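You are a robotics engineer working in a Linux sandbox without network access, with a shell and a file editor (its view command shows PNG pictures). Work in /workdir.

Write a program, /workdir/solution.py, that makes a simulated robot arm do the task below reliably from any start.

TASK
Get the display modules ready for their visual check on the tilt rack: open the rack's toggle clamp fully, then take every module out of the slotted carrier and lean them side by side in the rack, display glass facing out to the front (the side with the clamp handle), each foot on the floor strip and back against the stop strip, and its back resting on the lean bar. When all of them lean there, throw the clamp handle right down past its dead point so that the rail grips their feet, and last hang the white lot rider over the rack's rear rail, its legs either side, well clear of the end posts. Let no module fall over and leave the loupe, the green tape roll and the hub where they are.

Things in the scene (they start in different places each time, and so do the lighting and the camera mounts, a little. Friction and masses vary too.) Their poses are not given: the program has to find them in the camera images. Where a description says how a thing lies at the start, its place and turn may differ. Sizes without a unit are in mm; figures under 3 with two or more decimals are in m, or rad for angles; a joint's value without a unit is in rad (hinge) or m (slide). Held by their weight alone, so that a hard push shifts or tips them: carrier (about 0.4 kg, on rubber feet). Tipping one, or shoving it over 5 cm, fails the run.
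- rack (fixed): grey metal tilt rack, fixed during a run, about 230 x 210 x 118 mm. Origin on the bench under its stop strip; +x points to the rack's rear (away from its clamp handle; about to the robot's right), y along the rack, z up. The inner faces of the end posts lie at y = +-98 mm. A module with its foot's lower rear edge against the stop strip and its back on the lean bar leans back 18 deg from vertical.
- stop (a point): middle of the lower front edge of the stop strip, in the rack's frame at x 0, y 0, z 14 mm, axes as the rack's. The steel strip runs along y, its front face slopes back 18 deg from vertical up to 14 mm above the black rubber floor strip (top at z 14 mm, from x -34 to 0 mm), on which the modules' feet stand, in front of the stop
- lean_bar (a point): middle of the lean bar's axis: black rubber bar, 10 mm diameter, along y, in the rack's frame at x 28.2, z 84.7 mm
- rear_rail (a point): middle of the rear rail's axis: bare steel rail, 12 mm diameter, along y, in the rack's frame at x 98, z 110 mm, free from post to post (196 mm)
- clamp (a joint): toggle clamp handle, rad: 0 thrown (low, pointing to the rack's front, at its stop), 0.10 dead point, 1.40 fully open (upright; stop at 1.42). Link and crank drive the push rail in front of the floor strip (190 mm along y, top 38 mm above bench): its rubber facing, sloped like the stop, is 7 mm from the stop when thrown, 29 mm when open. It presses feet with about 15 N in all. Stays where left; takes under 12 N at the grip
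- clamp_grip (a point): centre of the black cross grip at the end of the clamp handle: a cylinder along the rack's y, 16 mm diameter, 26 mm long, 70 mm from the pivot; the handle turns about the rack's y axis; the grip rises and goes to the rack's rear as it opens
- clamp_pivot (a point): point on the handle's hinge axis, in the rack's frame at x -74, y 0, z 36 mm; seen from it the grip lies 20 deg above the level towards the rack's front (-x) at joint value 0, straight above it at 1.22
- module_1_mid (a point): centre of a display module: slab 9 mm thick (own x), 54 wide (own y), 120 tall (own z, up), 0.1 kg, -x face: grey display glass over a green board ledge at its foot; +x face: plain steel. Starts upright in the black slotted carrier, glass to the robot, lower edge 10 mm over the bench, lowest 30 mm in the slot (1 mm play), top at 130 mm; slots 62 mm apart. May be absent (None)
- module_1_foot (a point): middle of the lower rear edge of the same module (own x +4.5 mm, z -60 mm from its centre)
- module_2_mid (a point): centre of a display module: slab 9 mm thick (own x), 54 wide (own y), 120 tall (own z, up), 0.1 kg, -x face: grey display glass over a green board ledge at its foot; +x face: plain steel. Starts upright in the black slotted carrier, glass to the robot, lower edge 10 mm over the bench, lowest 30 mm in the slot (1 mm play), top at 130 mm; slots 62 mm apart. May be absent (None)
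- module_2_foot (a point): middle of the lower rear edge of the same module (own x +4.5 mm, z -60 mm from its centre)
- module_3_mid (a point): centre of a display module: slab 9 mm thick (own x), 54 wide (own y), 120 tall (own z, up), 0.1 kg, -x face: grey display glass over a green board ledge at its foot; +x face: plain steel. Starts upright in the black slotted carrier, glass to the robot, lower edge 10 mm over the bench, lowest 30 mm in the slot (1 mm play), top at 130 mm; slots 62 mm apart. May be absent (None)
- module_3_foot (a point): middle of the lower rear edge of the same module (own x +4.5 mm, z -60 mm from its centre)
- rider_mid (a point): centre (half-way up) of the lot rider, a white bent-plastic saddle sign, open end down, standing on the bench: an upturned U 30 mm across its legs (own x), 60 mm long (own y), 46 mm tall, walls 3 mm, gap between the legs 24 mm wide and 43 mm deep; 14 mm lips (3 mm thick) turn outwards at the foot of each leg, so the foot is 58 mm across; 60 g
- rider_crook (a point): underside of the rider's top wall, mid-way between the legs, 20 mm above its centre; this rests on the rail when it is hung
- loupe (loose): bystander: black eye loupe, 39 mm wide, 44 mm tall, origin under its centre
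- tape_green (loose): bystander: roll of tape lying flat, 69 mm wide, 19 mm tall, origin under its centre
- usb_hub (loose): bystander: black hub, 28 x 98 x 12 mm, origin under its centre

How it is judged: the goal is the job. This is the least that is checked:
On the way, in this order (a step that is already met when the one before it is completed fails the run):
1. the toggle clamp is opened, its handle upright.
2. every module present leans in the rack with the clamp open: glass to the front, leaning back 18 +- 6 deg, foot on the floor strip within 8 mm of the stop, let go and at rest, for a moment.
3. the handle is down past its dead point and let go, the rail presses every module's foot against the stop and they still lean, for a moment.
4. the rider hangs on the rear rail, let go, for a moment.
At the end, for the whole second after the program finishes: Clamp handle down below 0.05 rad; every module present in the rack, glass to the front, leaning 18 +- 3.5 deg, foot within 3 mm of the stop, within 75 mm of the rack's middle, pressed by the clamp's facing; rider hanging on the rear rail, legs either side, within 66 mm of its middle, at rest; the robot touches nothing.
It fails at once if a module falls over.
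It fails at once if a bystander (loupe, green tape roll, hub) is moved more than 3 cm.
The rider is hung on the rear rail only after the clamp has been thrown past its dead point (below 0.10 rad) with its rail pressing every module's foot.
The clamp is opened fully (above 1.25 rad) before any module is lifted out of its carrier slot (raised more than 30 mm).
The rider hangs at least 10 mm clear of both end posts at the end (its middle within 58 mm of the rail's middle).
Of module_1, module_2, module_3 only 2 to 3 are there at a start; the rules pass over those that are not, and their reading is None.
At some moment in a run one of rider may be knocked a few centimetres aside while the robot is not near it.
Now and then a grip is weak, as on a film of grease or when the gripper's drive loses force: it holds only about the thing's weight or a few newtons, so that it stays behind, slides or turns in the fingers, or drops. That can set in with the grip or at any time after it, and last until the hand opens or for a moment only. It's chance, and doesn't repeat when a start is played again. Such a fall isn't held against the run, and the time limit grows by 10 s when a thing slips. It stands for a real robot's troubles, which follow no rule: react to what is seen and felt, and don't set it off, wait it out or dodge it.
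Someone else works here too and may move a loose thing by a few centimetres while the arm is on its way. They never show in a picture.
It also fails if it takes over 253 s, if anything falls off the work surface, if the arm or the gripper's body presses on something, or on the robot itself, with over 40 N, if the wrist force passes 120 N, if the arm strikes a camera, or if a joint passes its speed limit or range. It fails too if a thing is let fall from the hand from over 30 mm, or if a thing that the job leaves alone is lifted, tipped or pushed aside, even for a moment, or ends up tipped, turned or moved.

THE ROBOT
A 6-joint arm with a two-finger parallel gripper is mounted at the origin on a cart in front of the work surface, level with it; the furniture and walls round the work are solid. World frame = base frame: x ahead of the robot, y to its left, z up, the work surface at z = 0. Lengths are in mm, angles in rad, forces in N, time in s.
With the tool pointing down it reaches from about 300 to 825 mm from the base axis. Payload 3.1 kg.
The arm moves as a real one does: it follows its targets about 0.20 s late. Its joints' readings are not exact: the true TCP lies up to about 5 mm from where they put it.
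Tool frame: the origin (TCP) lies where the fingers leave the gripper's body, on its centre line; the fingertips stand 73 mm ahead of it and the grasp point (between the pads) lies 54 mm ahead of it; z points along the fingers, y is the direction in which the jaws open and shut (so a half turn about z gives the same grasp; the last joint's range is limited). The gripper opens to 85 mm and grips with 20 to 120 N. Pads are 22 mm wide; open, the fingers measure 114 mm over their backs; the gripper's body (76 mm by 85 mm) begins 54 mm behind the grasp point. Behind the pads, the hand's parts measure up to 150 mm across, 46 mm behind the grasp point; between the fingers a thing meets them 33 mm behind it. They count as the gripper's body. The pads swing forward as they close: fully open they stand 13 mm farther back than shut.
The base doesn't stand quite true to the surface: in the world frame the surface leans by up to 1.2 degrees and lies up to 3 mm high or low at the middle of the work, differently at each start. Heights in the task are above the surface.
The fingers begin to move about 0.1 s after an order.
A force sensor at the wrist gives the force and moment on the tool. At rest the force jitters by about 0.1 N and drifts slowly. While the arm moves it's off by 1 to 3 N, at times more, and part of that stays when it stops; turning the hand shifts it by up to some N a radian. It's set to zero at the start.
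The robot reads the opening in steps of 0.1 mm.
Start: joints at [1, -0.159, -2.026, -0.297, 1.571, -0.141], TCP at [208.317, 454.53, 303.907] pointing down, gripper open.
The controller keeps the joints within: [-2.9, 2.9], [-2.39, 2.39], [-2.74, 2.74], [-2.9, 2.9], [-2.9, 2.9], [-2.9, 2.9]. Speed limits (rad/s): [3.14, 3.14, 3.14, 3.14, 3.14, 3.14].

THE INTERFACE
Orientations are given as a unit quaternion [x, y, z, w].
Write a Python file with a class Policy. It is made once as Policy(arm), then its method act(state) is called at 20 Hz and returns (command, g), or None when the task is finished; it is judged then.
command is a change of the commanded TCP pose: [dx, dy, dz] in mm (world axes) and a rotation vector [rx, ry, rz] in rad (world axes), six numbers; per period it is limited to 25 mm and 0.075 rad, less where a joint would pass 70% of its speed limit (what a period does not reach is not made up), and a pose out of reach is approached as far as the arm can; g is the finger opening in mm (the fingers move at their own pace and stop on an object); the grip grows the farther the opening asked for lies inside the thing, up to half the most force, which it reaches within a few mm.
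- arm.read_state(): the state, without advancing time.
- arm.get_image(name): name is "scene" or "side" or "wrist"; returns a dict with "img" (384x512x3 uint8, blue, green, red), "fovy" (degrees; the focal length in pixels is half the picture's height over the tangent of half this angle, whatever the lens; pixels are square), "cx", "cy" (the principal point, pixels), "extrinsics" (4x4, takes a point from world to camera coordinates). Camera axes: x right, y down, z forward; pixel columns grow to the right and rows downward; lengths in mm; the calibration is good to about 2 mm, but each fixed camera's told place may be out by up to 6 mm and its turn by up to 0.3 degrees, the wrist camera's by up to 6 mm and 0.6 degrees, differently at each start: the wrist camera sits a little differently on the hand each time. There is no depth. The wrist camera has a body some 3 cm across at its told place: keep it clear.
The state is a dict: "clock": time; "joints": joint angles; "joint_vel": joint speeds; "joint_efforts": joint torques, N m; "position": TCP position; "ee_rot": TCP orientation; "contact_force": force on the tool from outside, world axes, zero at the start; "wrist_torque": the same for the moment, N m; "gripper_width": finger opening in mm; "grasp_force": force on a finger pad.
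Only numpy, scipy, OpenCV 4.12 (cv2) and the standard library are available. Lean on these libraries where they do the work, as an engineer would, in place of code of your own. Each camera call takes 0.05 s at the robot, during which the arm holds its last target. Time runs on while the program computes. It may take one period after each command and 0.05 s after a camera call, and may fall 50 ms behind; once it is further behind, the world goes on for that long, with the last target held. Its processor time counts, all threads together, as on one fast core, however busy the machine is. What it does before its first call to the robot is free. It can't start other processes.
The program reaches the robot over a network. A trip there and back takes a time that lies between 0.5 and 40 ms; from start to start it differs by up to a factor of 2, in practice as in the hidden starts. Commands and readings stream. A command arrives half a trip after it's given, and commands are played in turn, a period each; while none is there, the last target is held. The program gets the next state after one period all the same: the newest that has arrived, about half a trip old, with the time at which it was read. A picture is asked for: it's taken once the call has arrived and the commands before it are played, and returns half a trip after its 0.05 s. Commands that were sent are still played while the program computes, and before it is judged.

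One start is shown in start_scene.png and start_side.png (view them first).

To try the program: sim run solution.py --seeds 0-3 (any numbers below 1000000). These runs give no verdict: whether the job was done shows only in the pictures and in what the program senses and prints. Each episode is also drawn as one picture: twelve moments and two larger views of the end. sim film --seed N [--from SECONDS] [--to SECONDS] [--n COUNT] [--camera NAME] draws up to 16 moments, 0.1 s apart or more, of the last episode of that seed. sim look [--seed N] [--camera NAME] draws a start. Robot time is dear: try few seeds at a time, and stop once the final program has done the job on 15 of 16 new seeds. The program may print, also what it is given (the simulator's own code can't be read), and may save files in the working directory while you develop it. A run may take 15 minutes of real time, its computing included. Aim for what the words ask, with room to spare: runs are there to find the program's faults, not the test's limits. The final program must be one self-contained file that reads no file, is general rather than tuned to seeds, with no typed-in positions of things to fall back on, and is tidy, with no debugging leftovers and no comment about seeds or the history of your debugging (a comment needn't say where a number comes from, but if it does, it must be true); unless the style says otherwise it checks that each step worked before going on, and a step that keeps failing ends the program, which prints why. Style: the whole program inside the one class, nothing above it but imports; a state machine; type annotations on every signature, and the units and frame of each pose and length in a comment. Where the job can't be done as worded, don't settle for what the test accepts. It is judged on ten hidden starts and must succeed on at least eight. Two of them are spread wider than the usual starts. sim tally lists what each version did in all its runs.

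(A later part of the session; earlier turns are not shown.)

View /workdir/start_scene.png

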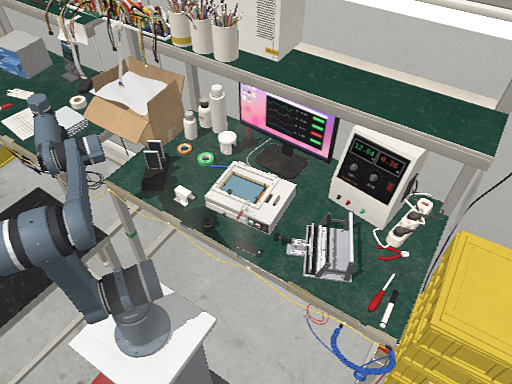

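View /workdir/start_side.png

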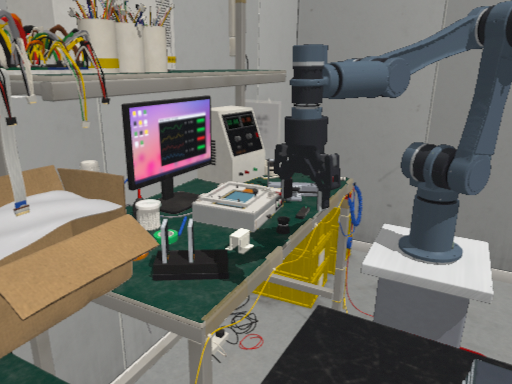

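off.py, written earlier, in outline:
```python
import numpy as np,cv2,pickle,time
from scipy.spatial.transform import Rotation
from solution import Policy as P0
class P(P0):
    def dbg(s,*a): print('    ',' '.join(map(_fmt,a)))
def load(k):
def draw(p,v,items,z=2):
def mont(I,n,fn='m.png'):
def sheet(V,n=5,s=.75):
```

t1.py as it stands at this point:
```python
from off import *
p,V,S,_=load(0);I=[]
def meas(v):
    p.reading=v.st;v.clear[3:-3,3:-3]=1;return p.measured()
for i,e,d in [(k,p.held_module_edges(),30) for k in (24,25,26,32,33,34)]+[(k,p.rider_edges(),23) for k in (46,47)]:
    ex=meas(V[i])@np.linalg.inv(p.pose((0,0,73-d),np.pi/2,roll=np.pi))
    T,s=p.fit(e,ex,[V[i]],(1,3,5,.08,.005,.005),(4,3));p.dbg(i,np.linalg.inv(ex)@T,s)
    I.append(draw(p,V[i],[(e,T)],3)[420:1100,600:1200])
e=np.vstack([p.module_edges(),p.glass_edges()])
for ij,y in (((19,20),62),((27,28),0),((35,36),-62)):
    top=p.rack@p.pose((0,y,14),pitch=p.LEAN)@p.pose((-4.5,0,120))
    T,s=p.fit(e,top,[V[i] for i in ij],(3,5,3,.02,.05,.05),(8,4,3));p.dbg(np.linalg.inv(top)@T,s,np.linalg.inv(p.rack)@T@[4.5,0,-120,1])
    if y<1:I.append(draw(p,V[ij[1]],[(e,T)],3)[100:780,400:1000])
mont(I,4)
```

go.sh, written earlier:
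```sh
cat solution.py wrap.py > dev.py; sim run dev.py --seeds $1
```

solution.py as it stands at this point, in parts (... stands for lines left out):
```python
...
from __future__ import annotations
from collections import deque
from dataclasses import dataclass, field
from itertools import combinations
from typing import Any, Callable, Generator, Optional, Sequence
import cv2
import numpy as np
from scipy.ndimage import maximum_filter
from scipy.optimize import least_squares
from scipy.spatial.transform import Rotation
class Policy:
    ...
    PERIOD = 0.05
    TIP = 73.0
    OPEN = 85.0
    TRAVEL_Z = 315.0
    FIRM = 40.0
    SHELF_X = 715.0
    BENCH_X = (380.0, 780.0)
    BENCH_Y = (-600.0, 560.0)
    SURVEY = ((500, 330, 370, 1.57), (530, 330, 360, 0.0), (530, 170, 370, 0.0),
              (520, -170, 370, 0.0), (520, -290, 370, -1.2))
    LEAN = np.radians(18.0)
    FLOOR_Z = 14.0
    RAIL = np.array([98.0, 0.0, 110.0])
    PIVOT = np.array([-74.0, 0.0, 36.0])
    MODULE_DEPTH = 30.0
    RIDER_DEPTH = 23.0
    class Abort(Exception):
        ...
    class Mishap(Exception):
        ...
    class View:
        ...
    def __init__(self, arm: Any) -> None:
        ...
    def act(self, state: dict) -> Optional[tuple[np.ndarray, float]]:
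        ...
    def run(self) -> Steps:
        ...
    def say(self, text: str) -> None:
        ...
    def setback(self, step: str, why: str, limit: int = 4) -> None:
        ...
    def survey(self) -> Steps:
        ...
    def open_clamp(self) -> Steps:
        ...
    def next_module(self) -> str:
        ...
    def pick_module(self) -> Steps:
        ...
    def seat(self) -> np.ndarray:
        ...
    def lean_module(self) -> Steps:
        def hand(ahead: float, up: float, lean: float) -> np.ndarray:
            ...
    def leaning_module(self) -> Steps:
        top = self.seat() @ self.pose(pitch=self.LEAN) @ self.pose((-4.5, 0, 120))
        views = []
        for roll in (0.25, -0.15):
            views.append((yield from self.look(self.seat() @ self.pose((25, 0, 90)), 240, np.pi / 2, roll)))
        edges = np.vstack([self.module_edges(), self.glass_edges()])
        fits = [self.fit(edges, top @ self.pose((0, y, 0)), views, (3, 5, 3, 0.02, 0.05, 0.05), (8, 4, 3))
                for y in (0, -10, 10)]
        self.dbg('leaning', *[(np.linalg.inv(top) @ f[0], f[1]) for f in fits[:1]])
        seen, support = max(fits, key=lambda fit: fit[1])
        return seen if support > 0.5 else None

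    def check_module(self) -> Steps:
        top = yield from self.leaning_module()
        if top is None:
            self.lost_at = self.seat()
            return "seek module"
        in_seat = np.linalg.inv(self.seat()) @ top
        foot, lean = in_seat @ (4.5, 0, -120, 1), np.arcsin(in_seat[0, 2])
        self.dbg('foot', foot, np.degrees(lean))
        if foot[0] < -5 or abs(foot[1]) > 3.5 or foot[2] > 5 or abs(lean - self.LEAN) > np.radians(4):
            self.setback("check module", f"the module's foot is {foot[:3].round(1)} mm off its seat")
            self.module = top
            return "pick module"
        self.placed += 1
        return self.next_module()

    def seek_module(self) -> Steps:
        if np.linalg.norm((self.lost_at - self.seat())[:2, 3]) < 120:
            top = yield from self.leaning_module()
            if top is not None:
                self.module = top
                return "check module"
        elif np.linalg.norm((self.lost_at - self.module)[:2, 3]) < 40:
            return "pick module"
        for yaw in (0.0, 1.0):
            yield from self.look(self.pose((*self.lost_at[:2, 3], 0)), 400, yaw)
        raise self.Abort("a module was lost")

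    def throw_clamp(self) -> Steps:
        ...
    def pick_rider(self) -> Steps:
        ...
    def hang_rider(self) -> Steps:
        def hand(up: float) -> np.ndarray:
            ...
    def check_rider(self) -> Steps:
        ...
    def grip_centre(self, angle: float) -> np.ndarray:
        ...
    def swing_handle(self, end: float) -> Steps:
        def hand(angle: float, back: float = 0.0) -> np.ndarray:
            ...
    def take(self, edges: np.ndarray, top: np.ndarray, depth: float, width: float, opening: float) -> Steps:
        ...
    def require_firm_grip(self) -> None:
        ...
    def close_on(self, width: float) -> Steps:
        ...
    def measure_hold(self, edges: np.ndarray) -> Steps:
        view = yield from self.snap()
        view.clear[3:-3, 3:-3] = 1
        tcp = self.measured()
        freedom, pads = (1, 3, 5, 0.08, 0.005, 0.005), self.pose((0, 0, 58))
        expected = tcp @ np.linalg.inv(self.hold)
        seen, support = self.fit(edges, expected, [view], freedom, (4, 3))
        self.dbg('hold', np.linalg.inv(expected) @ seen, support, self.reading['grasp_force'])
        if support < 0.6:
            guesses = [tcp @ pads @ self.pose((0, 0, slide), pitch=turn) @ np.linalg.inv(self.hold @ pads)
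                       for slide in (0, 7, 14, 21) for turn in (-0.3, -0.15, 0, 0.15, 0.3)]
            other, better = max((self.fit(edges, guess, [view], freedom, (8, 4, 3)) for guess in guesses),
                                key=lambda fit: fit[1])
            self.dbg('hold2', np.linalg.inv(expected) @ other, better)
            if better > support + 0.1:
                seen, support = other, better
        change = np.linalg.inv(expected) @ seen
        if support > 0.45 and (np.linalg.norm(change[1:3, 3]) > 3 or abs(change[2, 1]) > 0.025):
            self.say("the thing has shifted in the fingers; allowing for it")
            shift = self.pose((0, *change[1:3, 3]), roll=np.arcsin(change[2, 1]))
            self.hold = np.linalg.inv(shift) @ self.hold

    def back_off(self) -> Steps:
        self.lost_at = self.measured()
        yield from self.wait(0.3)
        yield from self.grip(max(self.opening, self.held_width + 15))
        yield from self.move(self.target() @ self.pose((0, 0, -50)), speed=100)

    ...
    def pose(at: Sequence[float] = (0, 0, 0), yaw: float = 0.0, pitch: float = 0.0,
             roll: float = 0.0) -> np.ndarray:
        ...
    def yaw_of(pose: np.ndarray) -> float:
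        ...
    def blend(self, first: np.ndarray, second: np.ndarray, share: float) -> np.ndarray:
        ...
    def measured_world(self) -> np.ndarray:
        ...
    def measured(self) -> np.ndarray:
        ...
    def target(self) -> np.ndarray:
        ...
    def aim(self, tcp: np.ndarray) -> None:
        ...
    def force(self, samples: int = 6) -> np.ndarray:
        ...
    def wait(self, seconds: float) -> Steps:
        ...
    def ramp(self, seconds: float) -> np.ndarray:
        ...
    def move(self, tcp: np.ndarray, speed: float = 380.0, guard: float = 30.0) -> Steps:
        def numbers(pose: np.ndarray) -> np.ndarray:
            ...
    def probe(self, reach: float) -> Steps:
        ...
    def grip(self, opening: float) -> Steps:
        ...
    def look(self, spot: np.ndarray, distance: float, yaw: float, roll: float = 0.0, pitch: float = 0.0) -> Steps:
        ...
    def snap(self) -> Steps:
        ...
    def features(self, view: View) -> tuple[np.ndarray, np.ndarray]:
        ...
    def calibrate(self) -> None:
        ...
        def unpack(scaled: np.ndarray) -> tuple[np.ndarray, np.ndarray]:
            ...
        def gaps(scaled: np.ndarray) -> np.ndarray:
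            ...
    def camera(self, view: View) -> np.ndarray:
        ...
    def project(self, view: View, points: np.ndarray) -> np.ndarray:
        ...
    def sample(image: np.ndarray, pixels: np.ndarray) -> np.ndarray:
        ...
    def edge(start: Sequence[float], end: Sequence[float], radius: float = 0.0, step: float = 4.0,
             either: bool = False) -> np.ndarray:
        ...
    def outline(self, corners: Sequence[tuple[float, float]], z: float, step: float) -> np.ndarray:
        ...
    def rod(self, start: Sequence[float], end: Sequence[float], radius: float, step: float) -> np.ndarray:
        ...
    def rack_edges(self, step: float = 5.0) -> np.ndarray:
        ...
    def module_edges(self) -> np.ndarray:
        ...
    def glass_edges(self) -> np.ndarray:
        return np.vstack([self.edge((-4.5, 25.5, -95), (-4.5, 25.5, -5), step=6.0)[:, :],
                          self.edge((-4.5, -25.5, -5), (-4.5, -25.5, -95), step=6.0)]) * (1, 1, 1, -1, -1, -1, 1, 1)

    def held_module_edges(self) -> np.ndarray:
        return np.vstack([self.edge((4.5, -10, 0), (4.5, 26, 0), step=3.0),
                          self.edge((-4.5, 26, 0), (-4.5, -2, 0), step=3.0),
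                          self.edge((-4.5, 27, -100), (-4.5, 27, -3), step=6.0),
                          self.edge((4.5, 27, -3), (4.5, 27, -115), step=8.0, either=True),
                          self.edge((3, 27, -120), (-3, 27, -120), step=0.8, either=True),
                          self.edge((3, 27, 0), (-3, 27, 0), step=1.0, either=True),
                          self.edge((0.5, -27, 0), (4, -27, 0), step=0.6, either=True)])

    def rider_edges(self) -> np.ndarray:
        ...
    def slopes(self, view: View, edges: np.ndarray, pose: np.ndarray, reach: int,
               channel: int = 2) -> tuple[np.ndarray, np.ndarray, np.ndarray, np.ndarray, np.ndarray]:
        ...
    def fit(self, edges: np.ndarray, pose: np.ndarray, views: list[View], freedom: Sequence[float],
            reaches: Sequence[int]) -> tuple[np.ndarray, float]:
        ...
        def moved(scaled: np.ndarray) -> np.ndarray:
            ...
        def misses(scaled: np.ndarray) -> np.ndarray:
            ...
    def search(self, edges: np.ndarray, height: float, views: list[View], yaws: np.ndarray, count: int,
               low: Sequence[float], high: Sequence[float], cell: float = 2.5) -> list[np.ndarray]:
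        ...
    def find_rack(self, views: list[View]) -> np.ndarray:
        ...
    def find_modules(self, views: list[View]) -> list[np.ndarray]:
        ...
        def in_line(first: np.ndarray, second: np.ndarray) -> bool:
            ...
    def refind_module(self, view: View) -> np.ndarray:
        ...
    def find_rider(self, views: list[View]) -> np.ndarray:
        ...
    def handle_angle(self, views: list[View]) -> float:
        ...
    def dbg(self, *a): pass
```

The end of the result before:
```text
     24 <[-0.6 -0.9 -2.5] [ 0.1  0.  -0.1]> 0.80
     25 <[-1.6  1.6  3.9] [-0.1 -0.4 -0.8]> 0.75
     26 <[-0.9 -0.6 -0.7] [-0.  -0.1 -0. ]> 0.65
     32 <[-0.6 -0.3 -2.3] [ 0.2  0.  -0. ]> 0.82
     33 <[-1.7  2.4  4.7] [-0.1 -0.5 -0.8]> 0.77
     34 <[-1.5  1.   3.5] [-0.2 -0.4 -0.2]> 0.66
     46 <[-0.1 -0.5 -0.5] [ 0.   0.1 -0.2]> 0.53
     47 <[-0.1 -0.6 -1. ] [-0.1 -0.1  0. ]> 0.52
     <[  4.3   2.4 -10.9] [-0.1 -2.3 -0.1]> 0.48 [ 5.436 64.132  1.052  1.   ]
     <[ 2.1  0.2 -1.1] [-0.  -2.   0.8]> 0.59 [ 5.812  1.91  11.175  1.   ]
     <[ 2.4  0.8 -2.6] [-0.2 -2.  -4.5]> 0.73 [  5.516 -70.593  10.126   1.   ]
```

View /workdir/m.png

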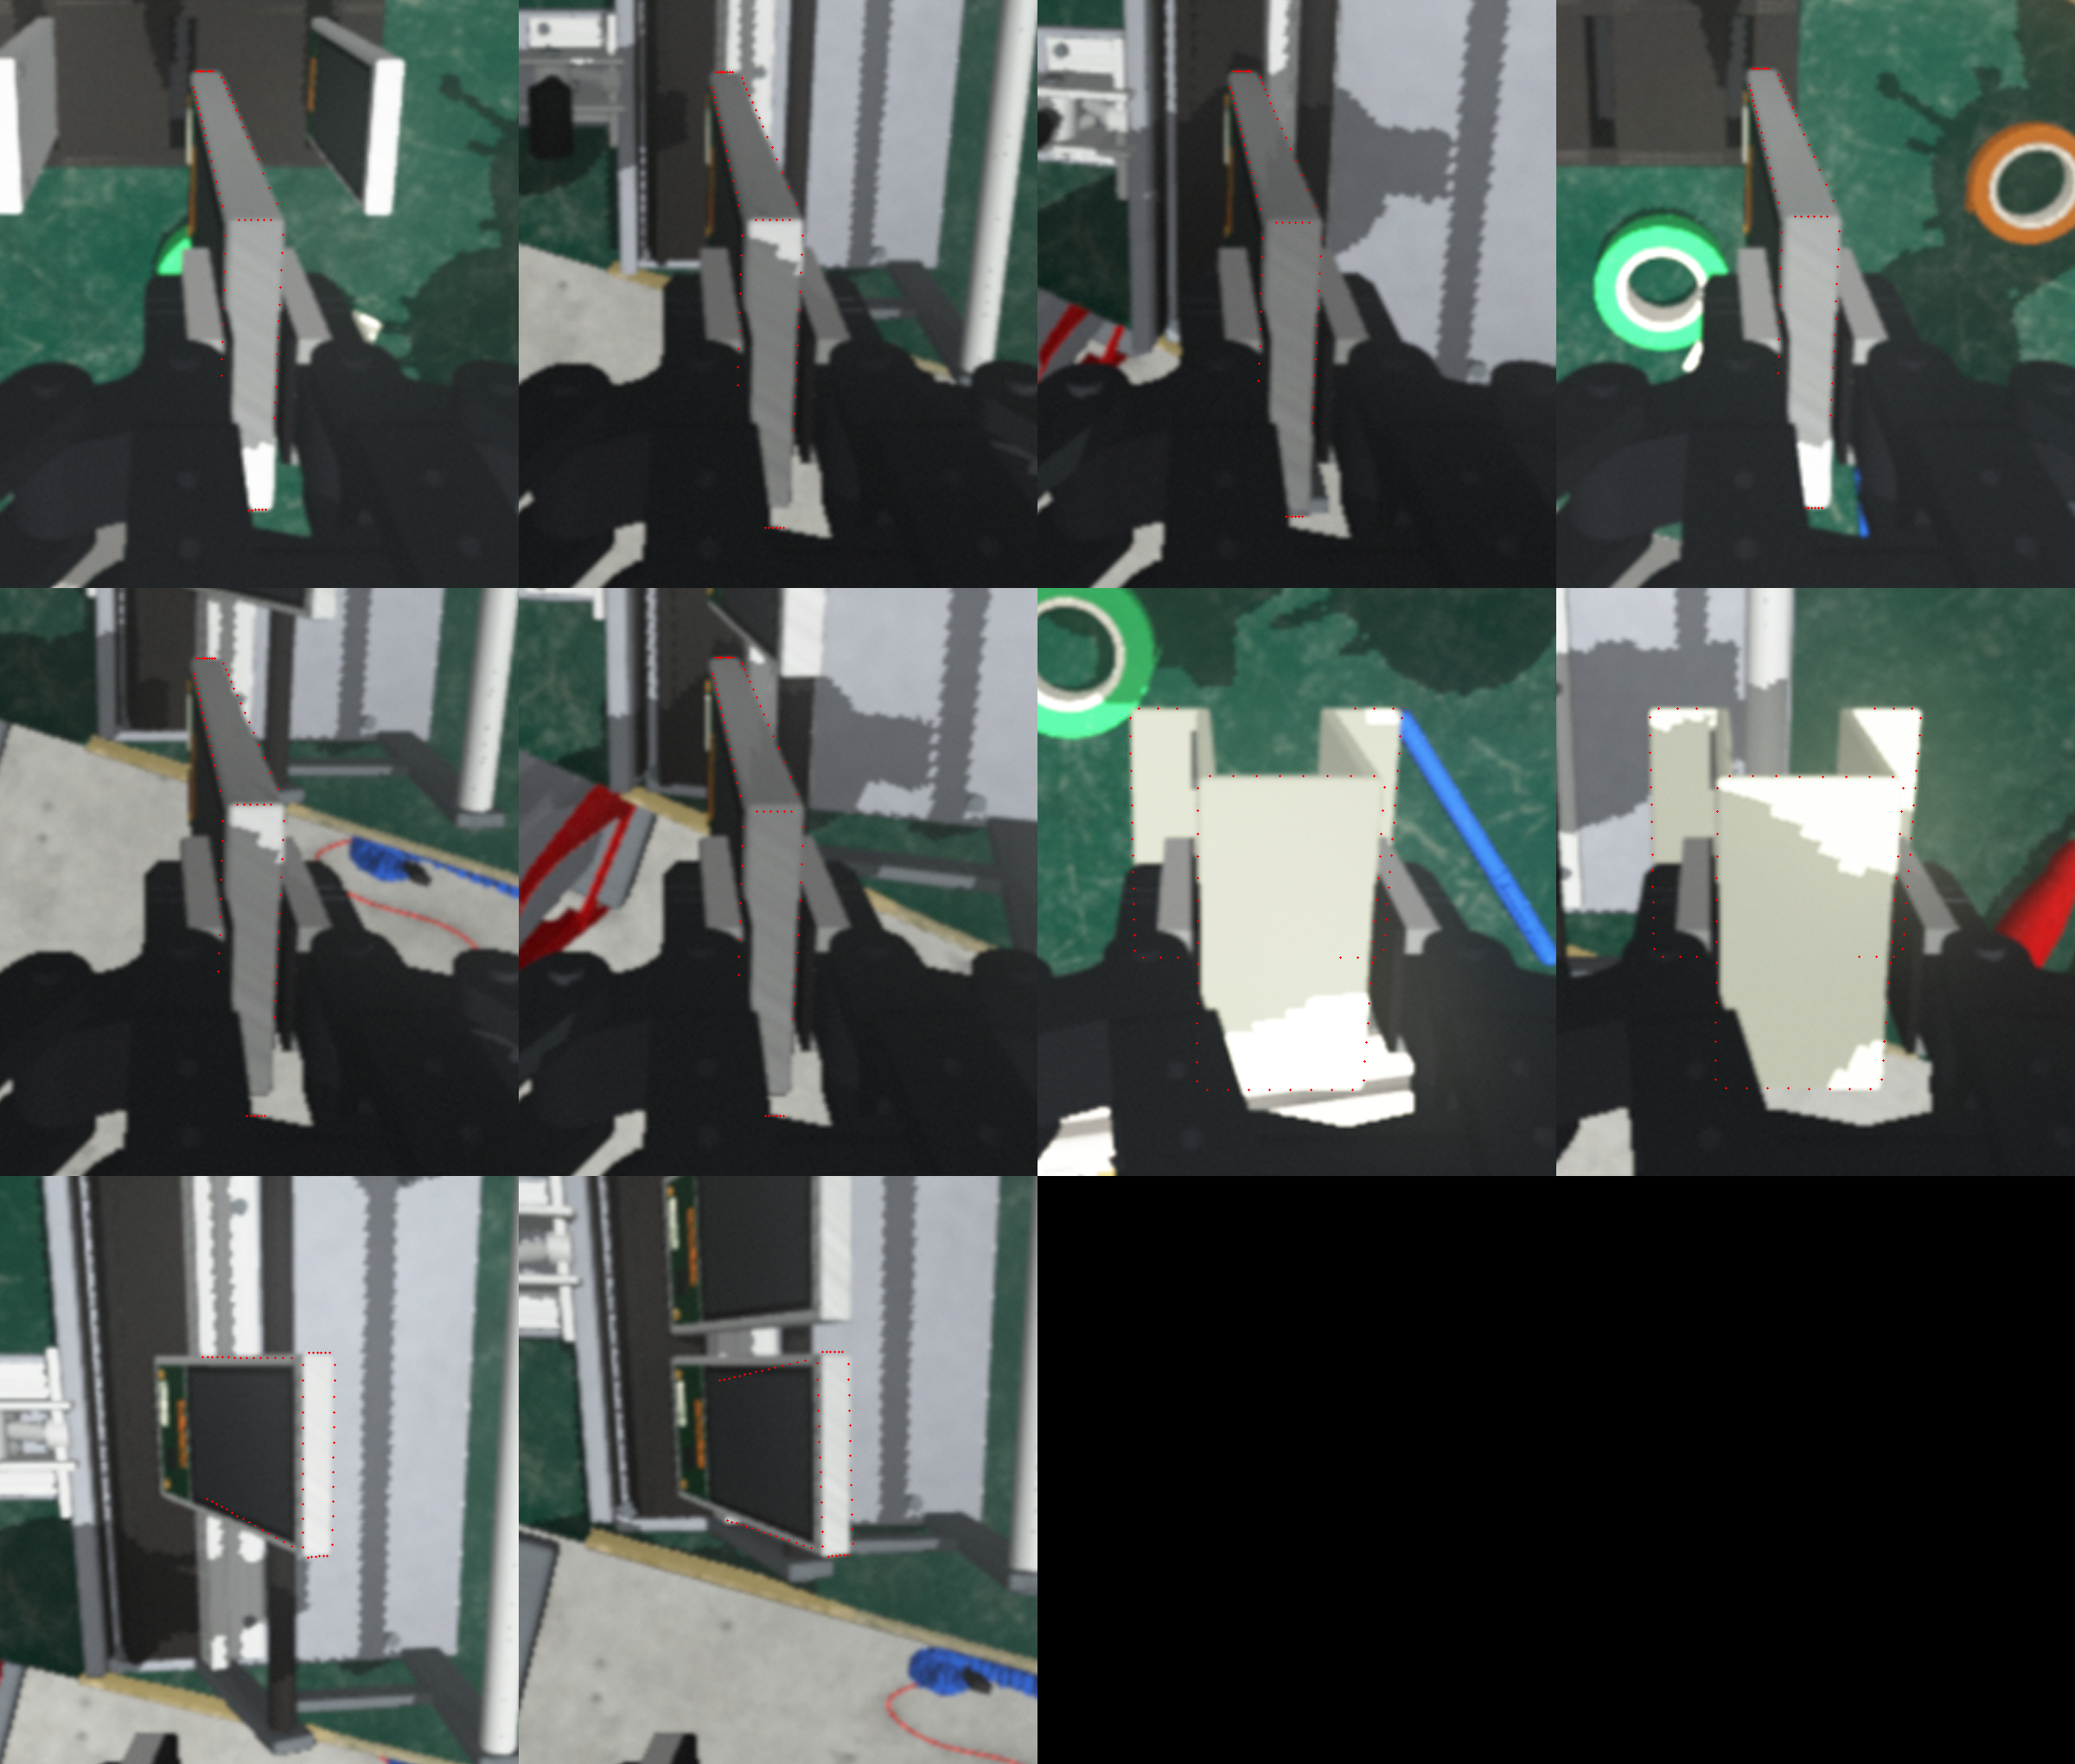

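```bash
cd /workdir; python3 - <<'E'
s=open('solution.py').read()
s=s.replace("step=6.0)[:, :],","step=6.0),").replace(" * (1, 1, 1, -1, -1, -1, 1, 1)","")
s=s.replace("self.edge((-4.5, 26, 0), (-4.5, -2, 0), step=3.0)","self.edge((-4.5, 26, 0), (-4.5, 12, 0), step=3.0)")
s=s.replace('''step=1.0, either=True),
                          self.edge((0.5, -27, 0), (4, -27, 0), step=0.6, either=True)])''','''step=0.6, either=True)])''')
a=s.index("        freedom, pads = ");b=s.index("    def back_off")
s=s[:a]+'''        expected = tcp @ np.linalg.inv(self.hold)
        pads = np.linalg.inv(expected) @ tcp @ (0, 0, 60, 1)
        about_pads = self.pose(pads[:3])
        edges = edges - np.r_[pads[:3], np.zeros(5)]

        def tried(slide: float, turn: float, reaches: Sequence[int]) -> tuple[np.ndarray, float]:
            guess = expected @ about_pads @ self.pose(roll=turn) @ self.pose((0, 0, -slide))
            return self.fit(edges, guess, [view], (2, 0.15, 5, 0.08, 0, 0), reaches)

        seen, support = tried(0, 0, (4, 3))
        self.dbg('hold', np.linalg.inv(expected @ about_pads) @ seen, support, self.reading['grasp_force'])
        others = [tried(slide, turn, (6, 3)) for slide in (0, 8, 16) for turn in (-0.24, -0.12, -0.05, 0, 0.05, 0.12, 0.24)]
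        other, better = max(others, key=lambda fit: fit[1])
        self.dbg('hold2', np.linalg.inv(expected @ about_pads) @ other, better)
        if better > support + 0.1:
            seen, support = other, better
        change = np.linalg.inv(expected @ about_pads) @ seen
        if support > 0.45 and (abs(change[2, 3]) > 3.5 or abs(change[2, 1]) > 0.025):
            self.say("the thing has shifted in the fingers; allowing for it")
            change[0, 3] = 0.0
            self.hold = about_pads @ np.linalg.inv(about_pads @ change) @ self.hold

'''+s[b:]
a=s.index("        fits = [self.fit(edges, top @ self.pose((0, y, 0))");b=s.index("            self.module = top\n            return \"pick module\"\n        self.placed")
s=s[:a]+'''        fits = [self.fit(edges, top @ self.pose(shift), views, (3, 5, 3, 0, 0.005, 0.05), (6, 3, 3))
                for shift in ((0, 0, 0), (0, -9, 0), (0, 9, 0), (6, 0, -4), (-3, 0, 12))]
        self.dbg('leaning', *[(np.linalg.inv(top) @ f[0], f[1]) for f in fits[:1]], [f[1] for f in fits[1:]])
        seen, support = max(fits, key=lambda fit: fit[1])
        return seen if support > 0.6 else None

    def check_module(self) -> Steps:
        top = yield from self.leaning_module()
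        if top is None:
            self.lost_at = self.seat()
            return "seek module"
        offset = (np.linalg.inv(self.seat() @ self.pose(pitch=self.LEAN)) @ top)[:3, 3] - (-4.5, 0, 120)
        if np.any(np.abs(offset) > (3.0, 3.5, 5.0)):
            self.setback("check module", f"the module's top is {offset.round(1)} mm off its place")
'''+s[b:]
open('solution.py','w').write(s)
E
cat > t1.py <<'E'
from off import *
p,V,S,_=load(0);I=[]
def gen(v):
    return v
    yield
for i,e,d in [(k,p.held_module_edges(),30) for k in (24,25,26,32,33,34)]+[(k,p.rider_edges(),23) for k in (46,47)]:
    p.reading=V[i].st;p.snap=lambda:gen(V[i]);p.hold=p.pose((0,0,73-d),np.pi/2,roll=np.pi);t=time.time();list(p.measure_hold(e));print(time.time()-t)
p.places=[62,0,-62]
for p.placed,ij in enumerate(((19,20),(27,28),(35,36))):
    it=iter(ij);p.look=lambda *a:gen(V[next(it)]);list(p.leaning_module())
E
python3 t1.py; sh go.sh 2-5
```

```text
     hold <[-1.  -0.   0.3] [ 0.   0.  -0.2]> 0.80 61.01
     hold2 <[-0.9 -0.1 -0.4] [-0.   0.  -0.7]> 0.82
0.908750057220459
     hold <[-0.9 -0.  -0.1] [ 0.   0.  -0.4]> 0.83 60.99
     hold2 <[-0.9 -0.   0.2] [ 0.   0.  -0.6]> 0.86
1.0430576801300049
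     hold <[-1.  -0.  -0.1] [ 0.   0.  -0.3]> 0.65 61.01
     hold2 <[-0.9 -0.  -0.3] [-0.   0.  -0.3]> 0.66
1.074368953704834
     hold <[-0.9  0.  -0.4] [-0.  0.  0.]> 0.80 60.76
     hold2 <[-0.9 -0.  -0.3] [-0.   0.   0.1]> 0.82
0.9537286758422852
     hold <[-0.7  0.  -1.4] [ 0.   0.  -0.2]> 0.85 60.76
     hold2 <[-0.7 -0.2 -1.5] [-0.   0.  -0.6]> 0.86
0.9499752521514893
     hold <[-0.8 -0.  -0.8] [-0.   0.  -0.1]> 0.65 60.77
     hold2 <[-0.8 -0.  -0.8] [-0.   0.  -0.1]> 0.66
0.9838700294494629
     hold <[-0.1 -0.5 -0.4] [-0.   0.  -0.3]> 0.55 62.31
     hold2 <[-0.2 -0.6 -0.6] [ 0.   0.  -0.2]> 0.57
1.153003215789795
     hold <[-0.1 -0.6 -0.9] [-0.   0.   0.1]> 0.50 62.21
     hold2 <[-0.1 -0.6 -1. ] [-0.  0.  0.]> 0.53
1.0974349975585938
     leaning (<[-2.7  1.9  4.2] [ 0.3 -0.   0. ]> 0.28) (0.21 0.29 0.37 0.28)
     leaning (<[ 2.2 -0.3 -1.6] [ 0.2 -0.   0. ]> 0.54) (0.39 0.51 0.53 0.60)
     leaning (<[ 2.4  0.5 -2. ] [-0.2  2.7  0. ]> 0.58) (0.42 0.33 0.57 0.60)
seed 2: ran (69.36 s, 2.32 s of it while the program computed)
  peaks (forces smoothed over 0.04 s; joint_speed as a share of its limit): {'wrist_N': 68.77, 'joint_speed': 0.58}; upsets: ['rider knocked at 42.6 s']
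  printed:
    log 3
    [   0.0 s] survey
         10.3 calib [ -0.414   2.812 -19.166  -0.009  -0.002   0.001  19.046   0.004   0.014] 360 0.20
         10.3 racks (0.91 0.25 0.31)
         17.8 calib [-1.375 -4.075 -0.534 -0.009 -0.    -0.002 -0.16   0.006  0.015] 1382 0.32
         17.8 rack <[ 5.134e+02 -3.419e+02 -3.000e-01] [-73.5   0.    0. ]> 0.88
         17.8 handle 0.04 0.70
         17.8 modules (<[469.  361.6 130. ] [5.1 0.  0. ]> 0.99) (<[407.6 357.  130. ] [5.3 0.  0. ]> 0.98) (<[443.  254.4 130. ] [0.4 0.  0. ]> 0.67)
         17.8 riders (<[571.5 208.9  46. ] [19.3  0.   0. ]> 0.80) (0.53 0.22 0.28 0.22)
    [  17.8 s] open clamp
         26.8 swing False 48.16 [-40.944  30.377  36.213]
         29.8 handle 0.61 0.78
    [  29.8 s] the handle only got up to 0.61 rad; trying again
    [  29.8 s] open clamp
         36.7 swing True 3.90 [-2.183  0.971 10.123]
         40.0 handle 1.38 0.48
    [  40.0 s] pick module
         44.3 refind (<[406.1 356.6 130. ] [4.6 0.  0. ]> 1.00) (<[467.  361.4 130. ] [4.6 0.  0. ]> 1.00) (<[353.8 412.  130. ] [-2.2  0.   0. ]> 0.50) (<[381.6 414.  130. ] [-0.7  0.   0. ]> 0.34)
         45.4 hover <[-0.4  0.7  0. ] [0. 0. 0.]> 1.00
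         49.6 firm 60.53 7.93
    [  50.4 s] lean module
         53.8 hold <[-1.8 -0.  -0.3] [-0.   0.  -0.7]> 0.91 60.51
         53.8 hold2 <[-1.8 -0.  -0.4] [-0.   0.  -0.7]> 0.94
         56.0 hold <[-1.8 -0.   0.6] [-0.   0.  -0.8]> 0.92 60.49
         56.0 hold2 <[-1.9  0.   0.7] [-0.   0.  -0.8]> 0.94
         59.0 floor True [0.103 0.242 2.081 1.   ]
    [  60.2 s] check module
         62.5 leaning (<[ 0.2 -2.2 -1.6] [ 0.9 -0.4  0. ]> 0.43) (0.51 0.33 0.54 0.55)
    [  62.5 s] seek module
         64.9 leaning (<[ 0.4 -2.6 -3.4] [ 3.5 -0.8 -0. ]> 0.51) (0.52 0.29 0.51 0.52)
    [  68.0 s] giving up in state 'seek module': a module was lost
seed 3: ran (69.08 s, 2.04 s of it while the program computed)
  peaks (forces smoothed over 0.04 s; joint_speed as a share of its limit): {'wrist_N': 66.02, 'joint_speed': 0.75}; upsets: ['rider knocked at 35.1 s', 'rider was moved 25 mm at 42.0 s']
  printed:
    log 2
    [   0.0 s] survey
         10.3 calib [ -0.573   7.147 -16.331  -0.002   0.006   0.003   9.324  -0.013   0.006] 327 0.21
         10.3 racks (0.94 0.33 0.20)
         17.8 calib [ -1.408   0.184   4.2    -0.003   0.007   0.001 -11.43   -0.011   0.007] 1120 0.34
         17.8 rack <[ 5.172e+02 -3.057e+02 -2.000e-01] [-67.9   0.    0. ]> 0.90
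         17.8 handle 0.02 0.56
         17.8 modules (<[570.4 385.  130. ] [17.4  0.   0. ]> 1.00) (<[511.6 366.6 130. ] [17.2  0.   0. ]> 0.96) (<[452.9 348.5 130. ] [17.9  0.   0. ]> 0.94) (<[443.5 258.7 130. ] [-0.2  0.   0. ]> 0.64)
         17.8 riders (<[594.  251.3  46. ] [160.4   0.    0. ]> 0.79) (0.45 0.26 0.31 0.19)
    [  17.8 s] open clamp
         26.7 swing False 47.00 [-38.355  27.373  35.301]
         29.7 handle 0.60 0.69
    [  29.7 s] the handle only got up to 0.60 rad; trying again
    [  29.7 s] open clamp
         36.6 swing True 3.78 [-3.199  0.125 10.564]
         39.9 handle 1.37 0.58
    [  39.9 s] pick module
         44.4 refind (<[451.9 348.  130. ] [17.5  0.   0. ]> 1.00) (<[510.3 366.3 130. ] [17.4  0.   0. ]> 1.00) (<[396. 308. 130.] [-0.  0.  0.]> 0.55) (<[397.2 387.5 130. ] [-2.5  0.   0. ]> 0.61)
         45.5 hover <[-0.5  0.6  0. ] [-0.2  0.   0. ]> 1.00
         49.7 firm 60.54 7.93
    [  50.5 s] lean module
         53.6 hold <[-2.   0.   1.4] [-0.   0.   0.2]> 0.51 60.57
         53.6 hold2 <[-2.   0.2  1.5] [-0.   0.  -0.6]> 0.55
         55.7 hold <[-1.7  0.   0.7] [ 0.   0.  -0.7]> 0.78 60.56
         55.7 hold2 <[-1.7  0.1  0.8] [ 0.   0.  -0.7]> 0.82
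         58.8 floor True [0.195 0.211 1.773 1.   ]
    [  60.0 s] check module
         62.3 leaning (<[ 0.  -3.3 -5.1] [ 0.5 -6.5  0. ]> 0.47) (0.51 0.46 0.35 0.48)
    [  62.3 s] seek module
         64.7 leaning (<[ 0.1 -3.3 -5.3] [ 0.8 -4.1  0. ]> 0.59) (0.57 0.40 0.29 0.57)
    [  67.7 s] giving up in state 'seek module': a module was lost
seed 4: ran (69.16 s, 2.25 s of it while the program computed)
  peaks (forces smoothed over 0.04 s; joint_speed as a share of its limit): {'wrist_N': 26.4, 'joint_speed': 0.54}
  printed:
    log 4
    [   0.0 s] survey
         10.3 calib [  0.136   7.53  -16.489   0.003   0.002   0.002  25.179   0.018  -0.004] 318 0.20
         10.3 racks (0.86 0.28 0.23)
         17.8 calib [-0.638  3.24  -2.779  0.002  0.003  0.002 10.57   0.019 -0.003] 1089 0.33
         17.8 rack <[ 547.3 -316.3    0.9] [-73.6   0.    0. ]> 0.85
         17.8 handle 0.03 0.68
         17.8 modules (<[560.  306.9 130. ] [1.5 0.  0. ]> 1.00) (<[498.3 305.3 130. ] [1.3 0.  0. ]> 0.96) (<[436.6 303.9 130. ] [1.1 0.  0. ]> 0.92)
         17.8 riders (<[535.7 199.9  46. ] [2. 0. 0.]> 0.79) (0.41 0.22 0.26 0.34)
    [  17.8 s] open clamp
         29.3 swing True 5.77 [-5.395  5.016 -1.654]
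         32.6 handle 1.32 0.41
    [  32.6 s] pick module
         36.8 refind (<[435.7 303.6 130. ] [1.2 0.  0. ]> 1.00) (<[497.1 304.9 130. ] [1.4 0.  0. ]> 1.00) (<[483.9 252.3 130. ] [1.9 0.  0. ]> 0.68) (<[395.5 254.7 130. ] [0. 0. 0.]> 0.45)
         37.9 hover <[-0.3  0.4  0. ] [-0.  0.  0.]> 1.00
    [  43.3 s] the grip went weak; trying again
    [  43.3 s] seek module
    [  43.3 s] pick module
         44.4 refind (<[433.8 303.6 130. ] [1.6 0.  0. ]> 1.00) (<[495.9 304.6 130. ] [1.4 0.  0. ]> 1.00) (<[484.1 251.4 130. ] [1.8 0.  0. ]> 0.68) (<[395.7 252.9 130. ] [0.1 0.  0. ]> 0.50)
         45.5 hover <[-0.3  0.5  0. ] [-0.1  0.   0. ]> 1.00
         49.6 firm 61.29 7.93
    [  50.5 s] lean module
         53.5 hold <[-1.5 -0.   0.5] [-0.   0.  -0.4]> 0.86 61.27
         53.5 hold2 <[-1.5 -0.   0.6] [-0.   0.  -0.4]> 0.88
         55.7 hold <[-1.6 -0.   1. ] [ 0.   0.  -0.5]> 0.92 61.28
         55.7 hold2 <[-1.6 -0.   1. ] [ 0.   0.  -0.5]> 0.94
         59.0 floor True [-0.294  0.366  0.44   1.   ]
    [  60.1 s] check module
         62.4 leaning (<[ 0.6 -0.9 -2. ] [-0.3 -2.5 -0. ]> 0.57) (0.48 0.40 0.52 0.54)
    [  62.4 s] seek module
         64.7 leaning (<[ 0.8 -0.9 -2.3] [-0.3 -2.3 -0. ]> 0.55) (0.50 0.40 0.49 0.51)
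    [  67.8 s] giving up in state 'seek module': a module was lost
seed 5: ran (61.79 s, 1.79 s of it while the program computed)
  peaks (forces smoothed over 0.04 s; joint_speed as a share of its limit): {'wrist_N': 61.76, 'joint_speed': 0.59}; upsets: ['rider knocked at 20.5 s']
  printed:
    log 1
    [   0.0 s] survey
         10.3 calib [ -1.646  10.6   -16.624  -0.007   0.002  -0.     17.925   0.007   0.017] 324 0.19
         10.3 racks (0.78 0.27 0.30)
         17.9 calib [-1.813  5.514  0.363 -0.009  0.002 -0.     1.077  0.009  0.019] 1154 0.30
         17.9 rack <[ 498.  -277.9    0.6] [-71.2   0.    0. ]> 0.84
         17.9 handle 0.02 0.68
         17.9 modules (<[542.7 268.  130. ] [-7.1  0.   0. ]> 1.00) (<[481.6 275.6 130. ] [-7.1  0.   0. ]> 0.97) (<[420.8 283.7 130. ] [-6.9  0.   0. ]> 1.00)
         17.9 riders (<[414.5 173.7  46. ] [1.4 0.  0. ]> 0.85) (0.56 0.15 0.24 0.19)
    [  17.9 s] open clamp
         29.4 swing True 7.89 [-4.87   5.986  3.64 ]
         32.6 handle 1.36 0.56
    [  32.6 s] pick module
         36.7 refind (<[419.5 283.  130. ] [-6.7  0.   0. ]> 1.00) (<[480.3 275.2 130. ] [-7.2  0.   0. ]> 1.00) (<[390.  245.5 130. ] [0.1 0.  0. ]> 0.55) (<[440.7 221.9 130. ] [3.8 0.  0. ]> 0.66)
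         37.8 hover <[-0.3 -0.   0. ] [-0.4  0.   0. ]> 1.00
         42.0 firm 60.87 7.93
    [  42.8 s] lean module
         45.6 hold <[-1.1  0.1 -5. ] [-0.   0.  -0.1]> 0.77 60.84
         45.6 hold2 <[-2.4  2.   1.4] [-0.   0.  -0.5]> 0.86
    [  45.6 s] the thing has shifted in the fingers; allowing for it
         47.7 hold <[-0.8  0.   3.3] [-0.   0.  -0.1]> 0.77 60.84
         47.7 hold2 <[-0.9  0.2  3.8] [-0.   0.  -0.2]> 0.82
         51.6 floor False [-0.411  1.046 -3.543  1.   ]
    [  52.9 s] check module
         55.1 leaning (<[ 0.   0.1 -1.7] [ 0.  -1.1  0. ]> 0.49) (0.27 0.39 0.38 0.50)
    [  55.1 s] seek module
         57.5 leaning (<[-0.  -0.4 -1.4] [ 0.1 -1.5  0. ]> 0.55) (0.28 0.42 0.40 0.55)
    [  60.4 s] giving up in state 'seek module': a module was lost
seed 2 drawn, picture: /workdir/pics/film_8_2.png
seed 3 drawn, picture: /workdir/pics/film_8_3.png
seed 4 drawn, picture: /workdir/pics/film_8_4.png
seed 5 drawn, picture: /workdir/pics/film_8_5.png
4 run
```

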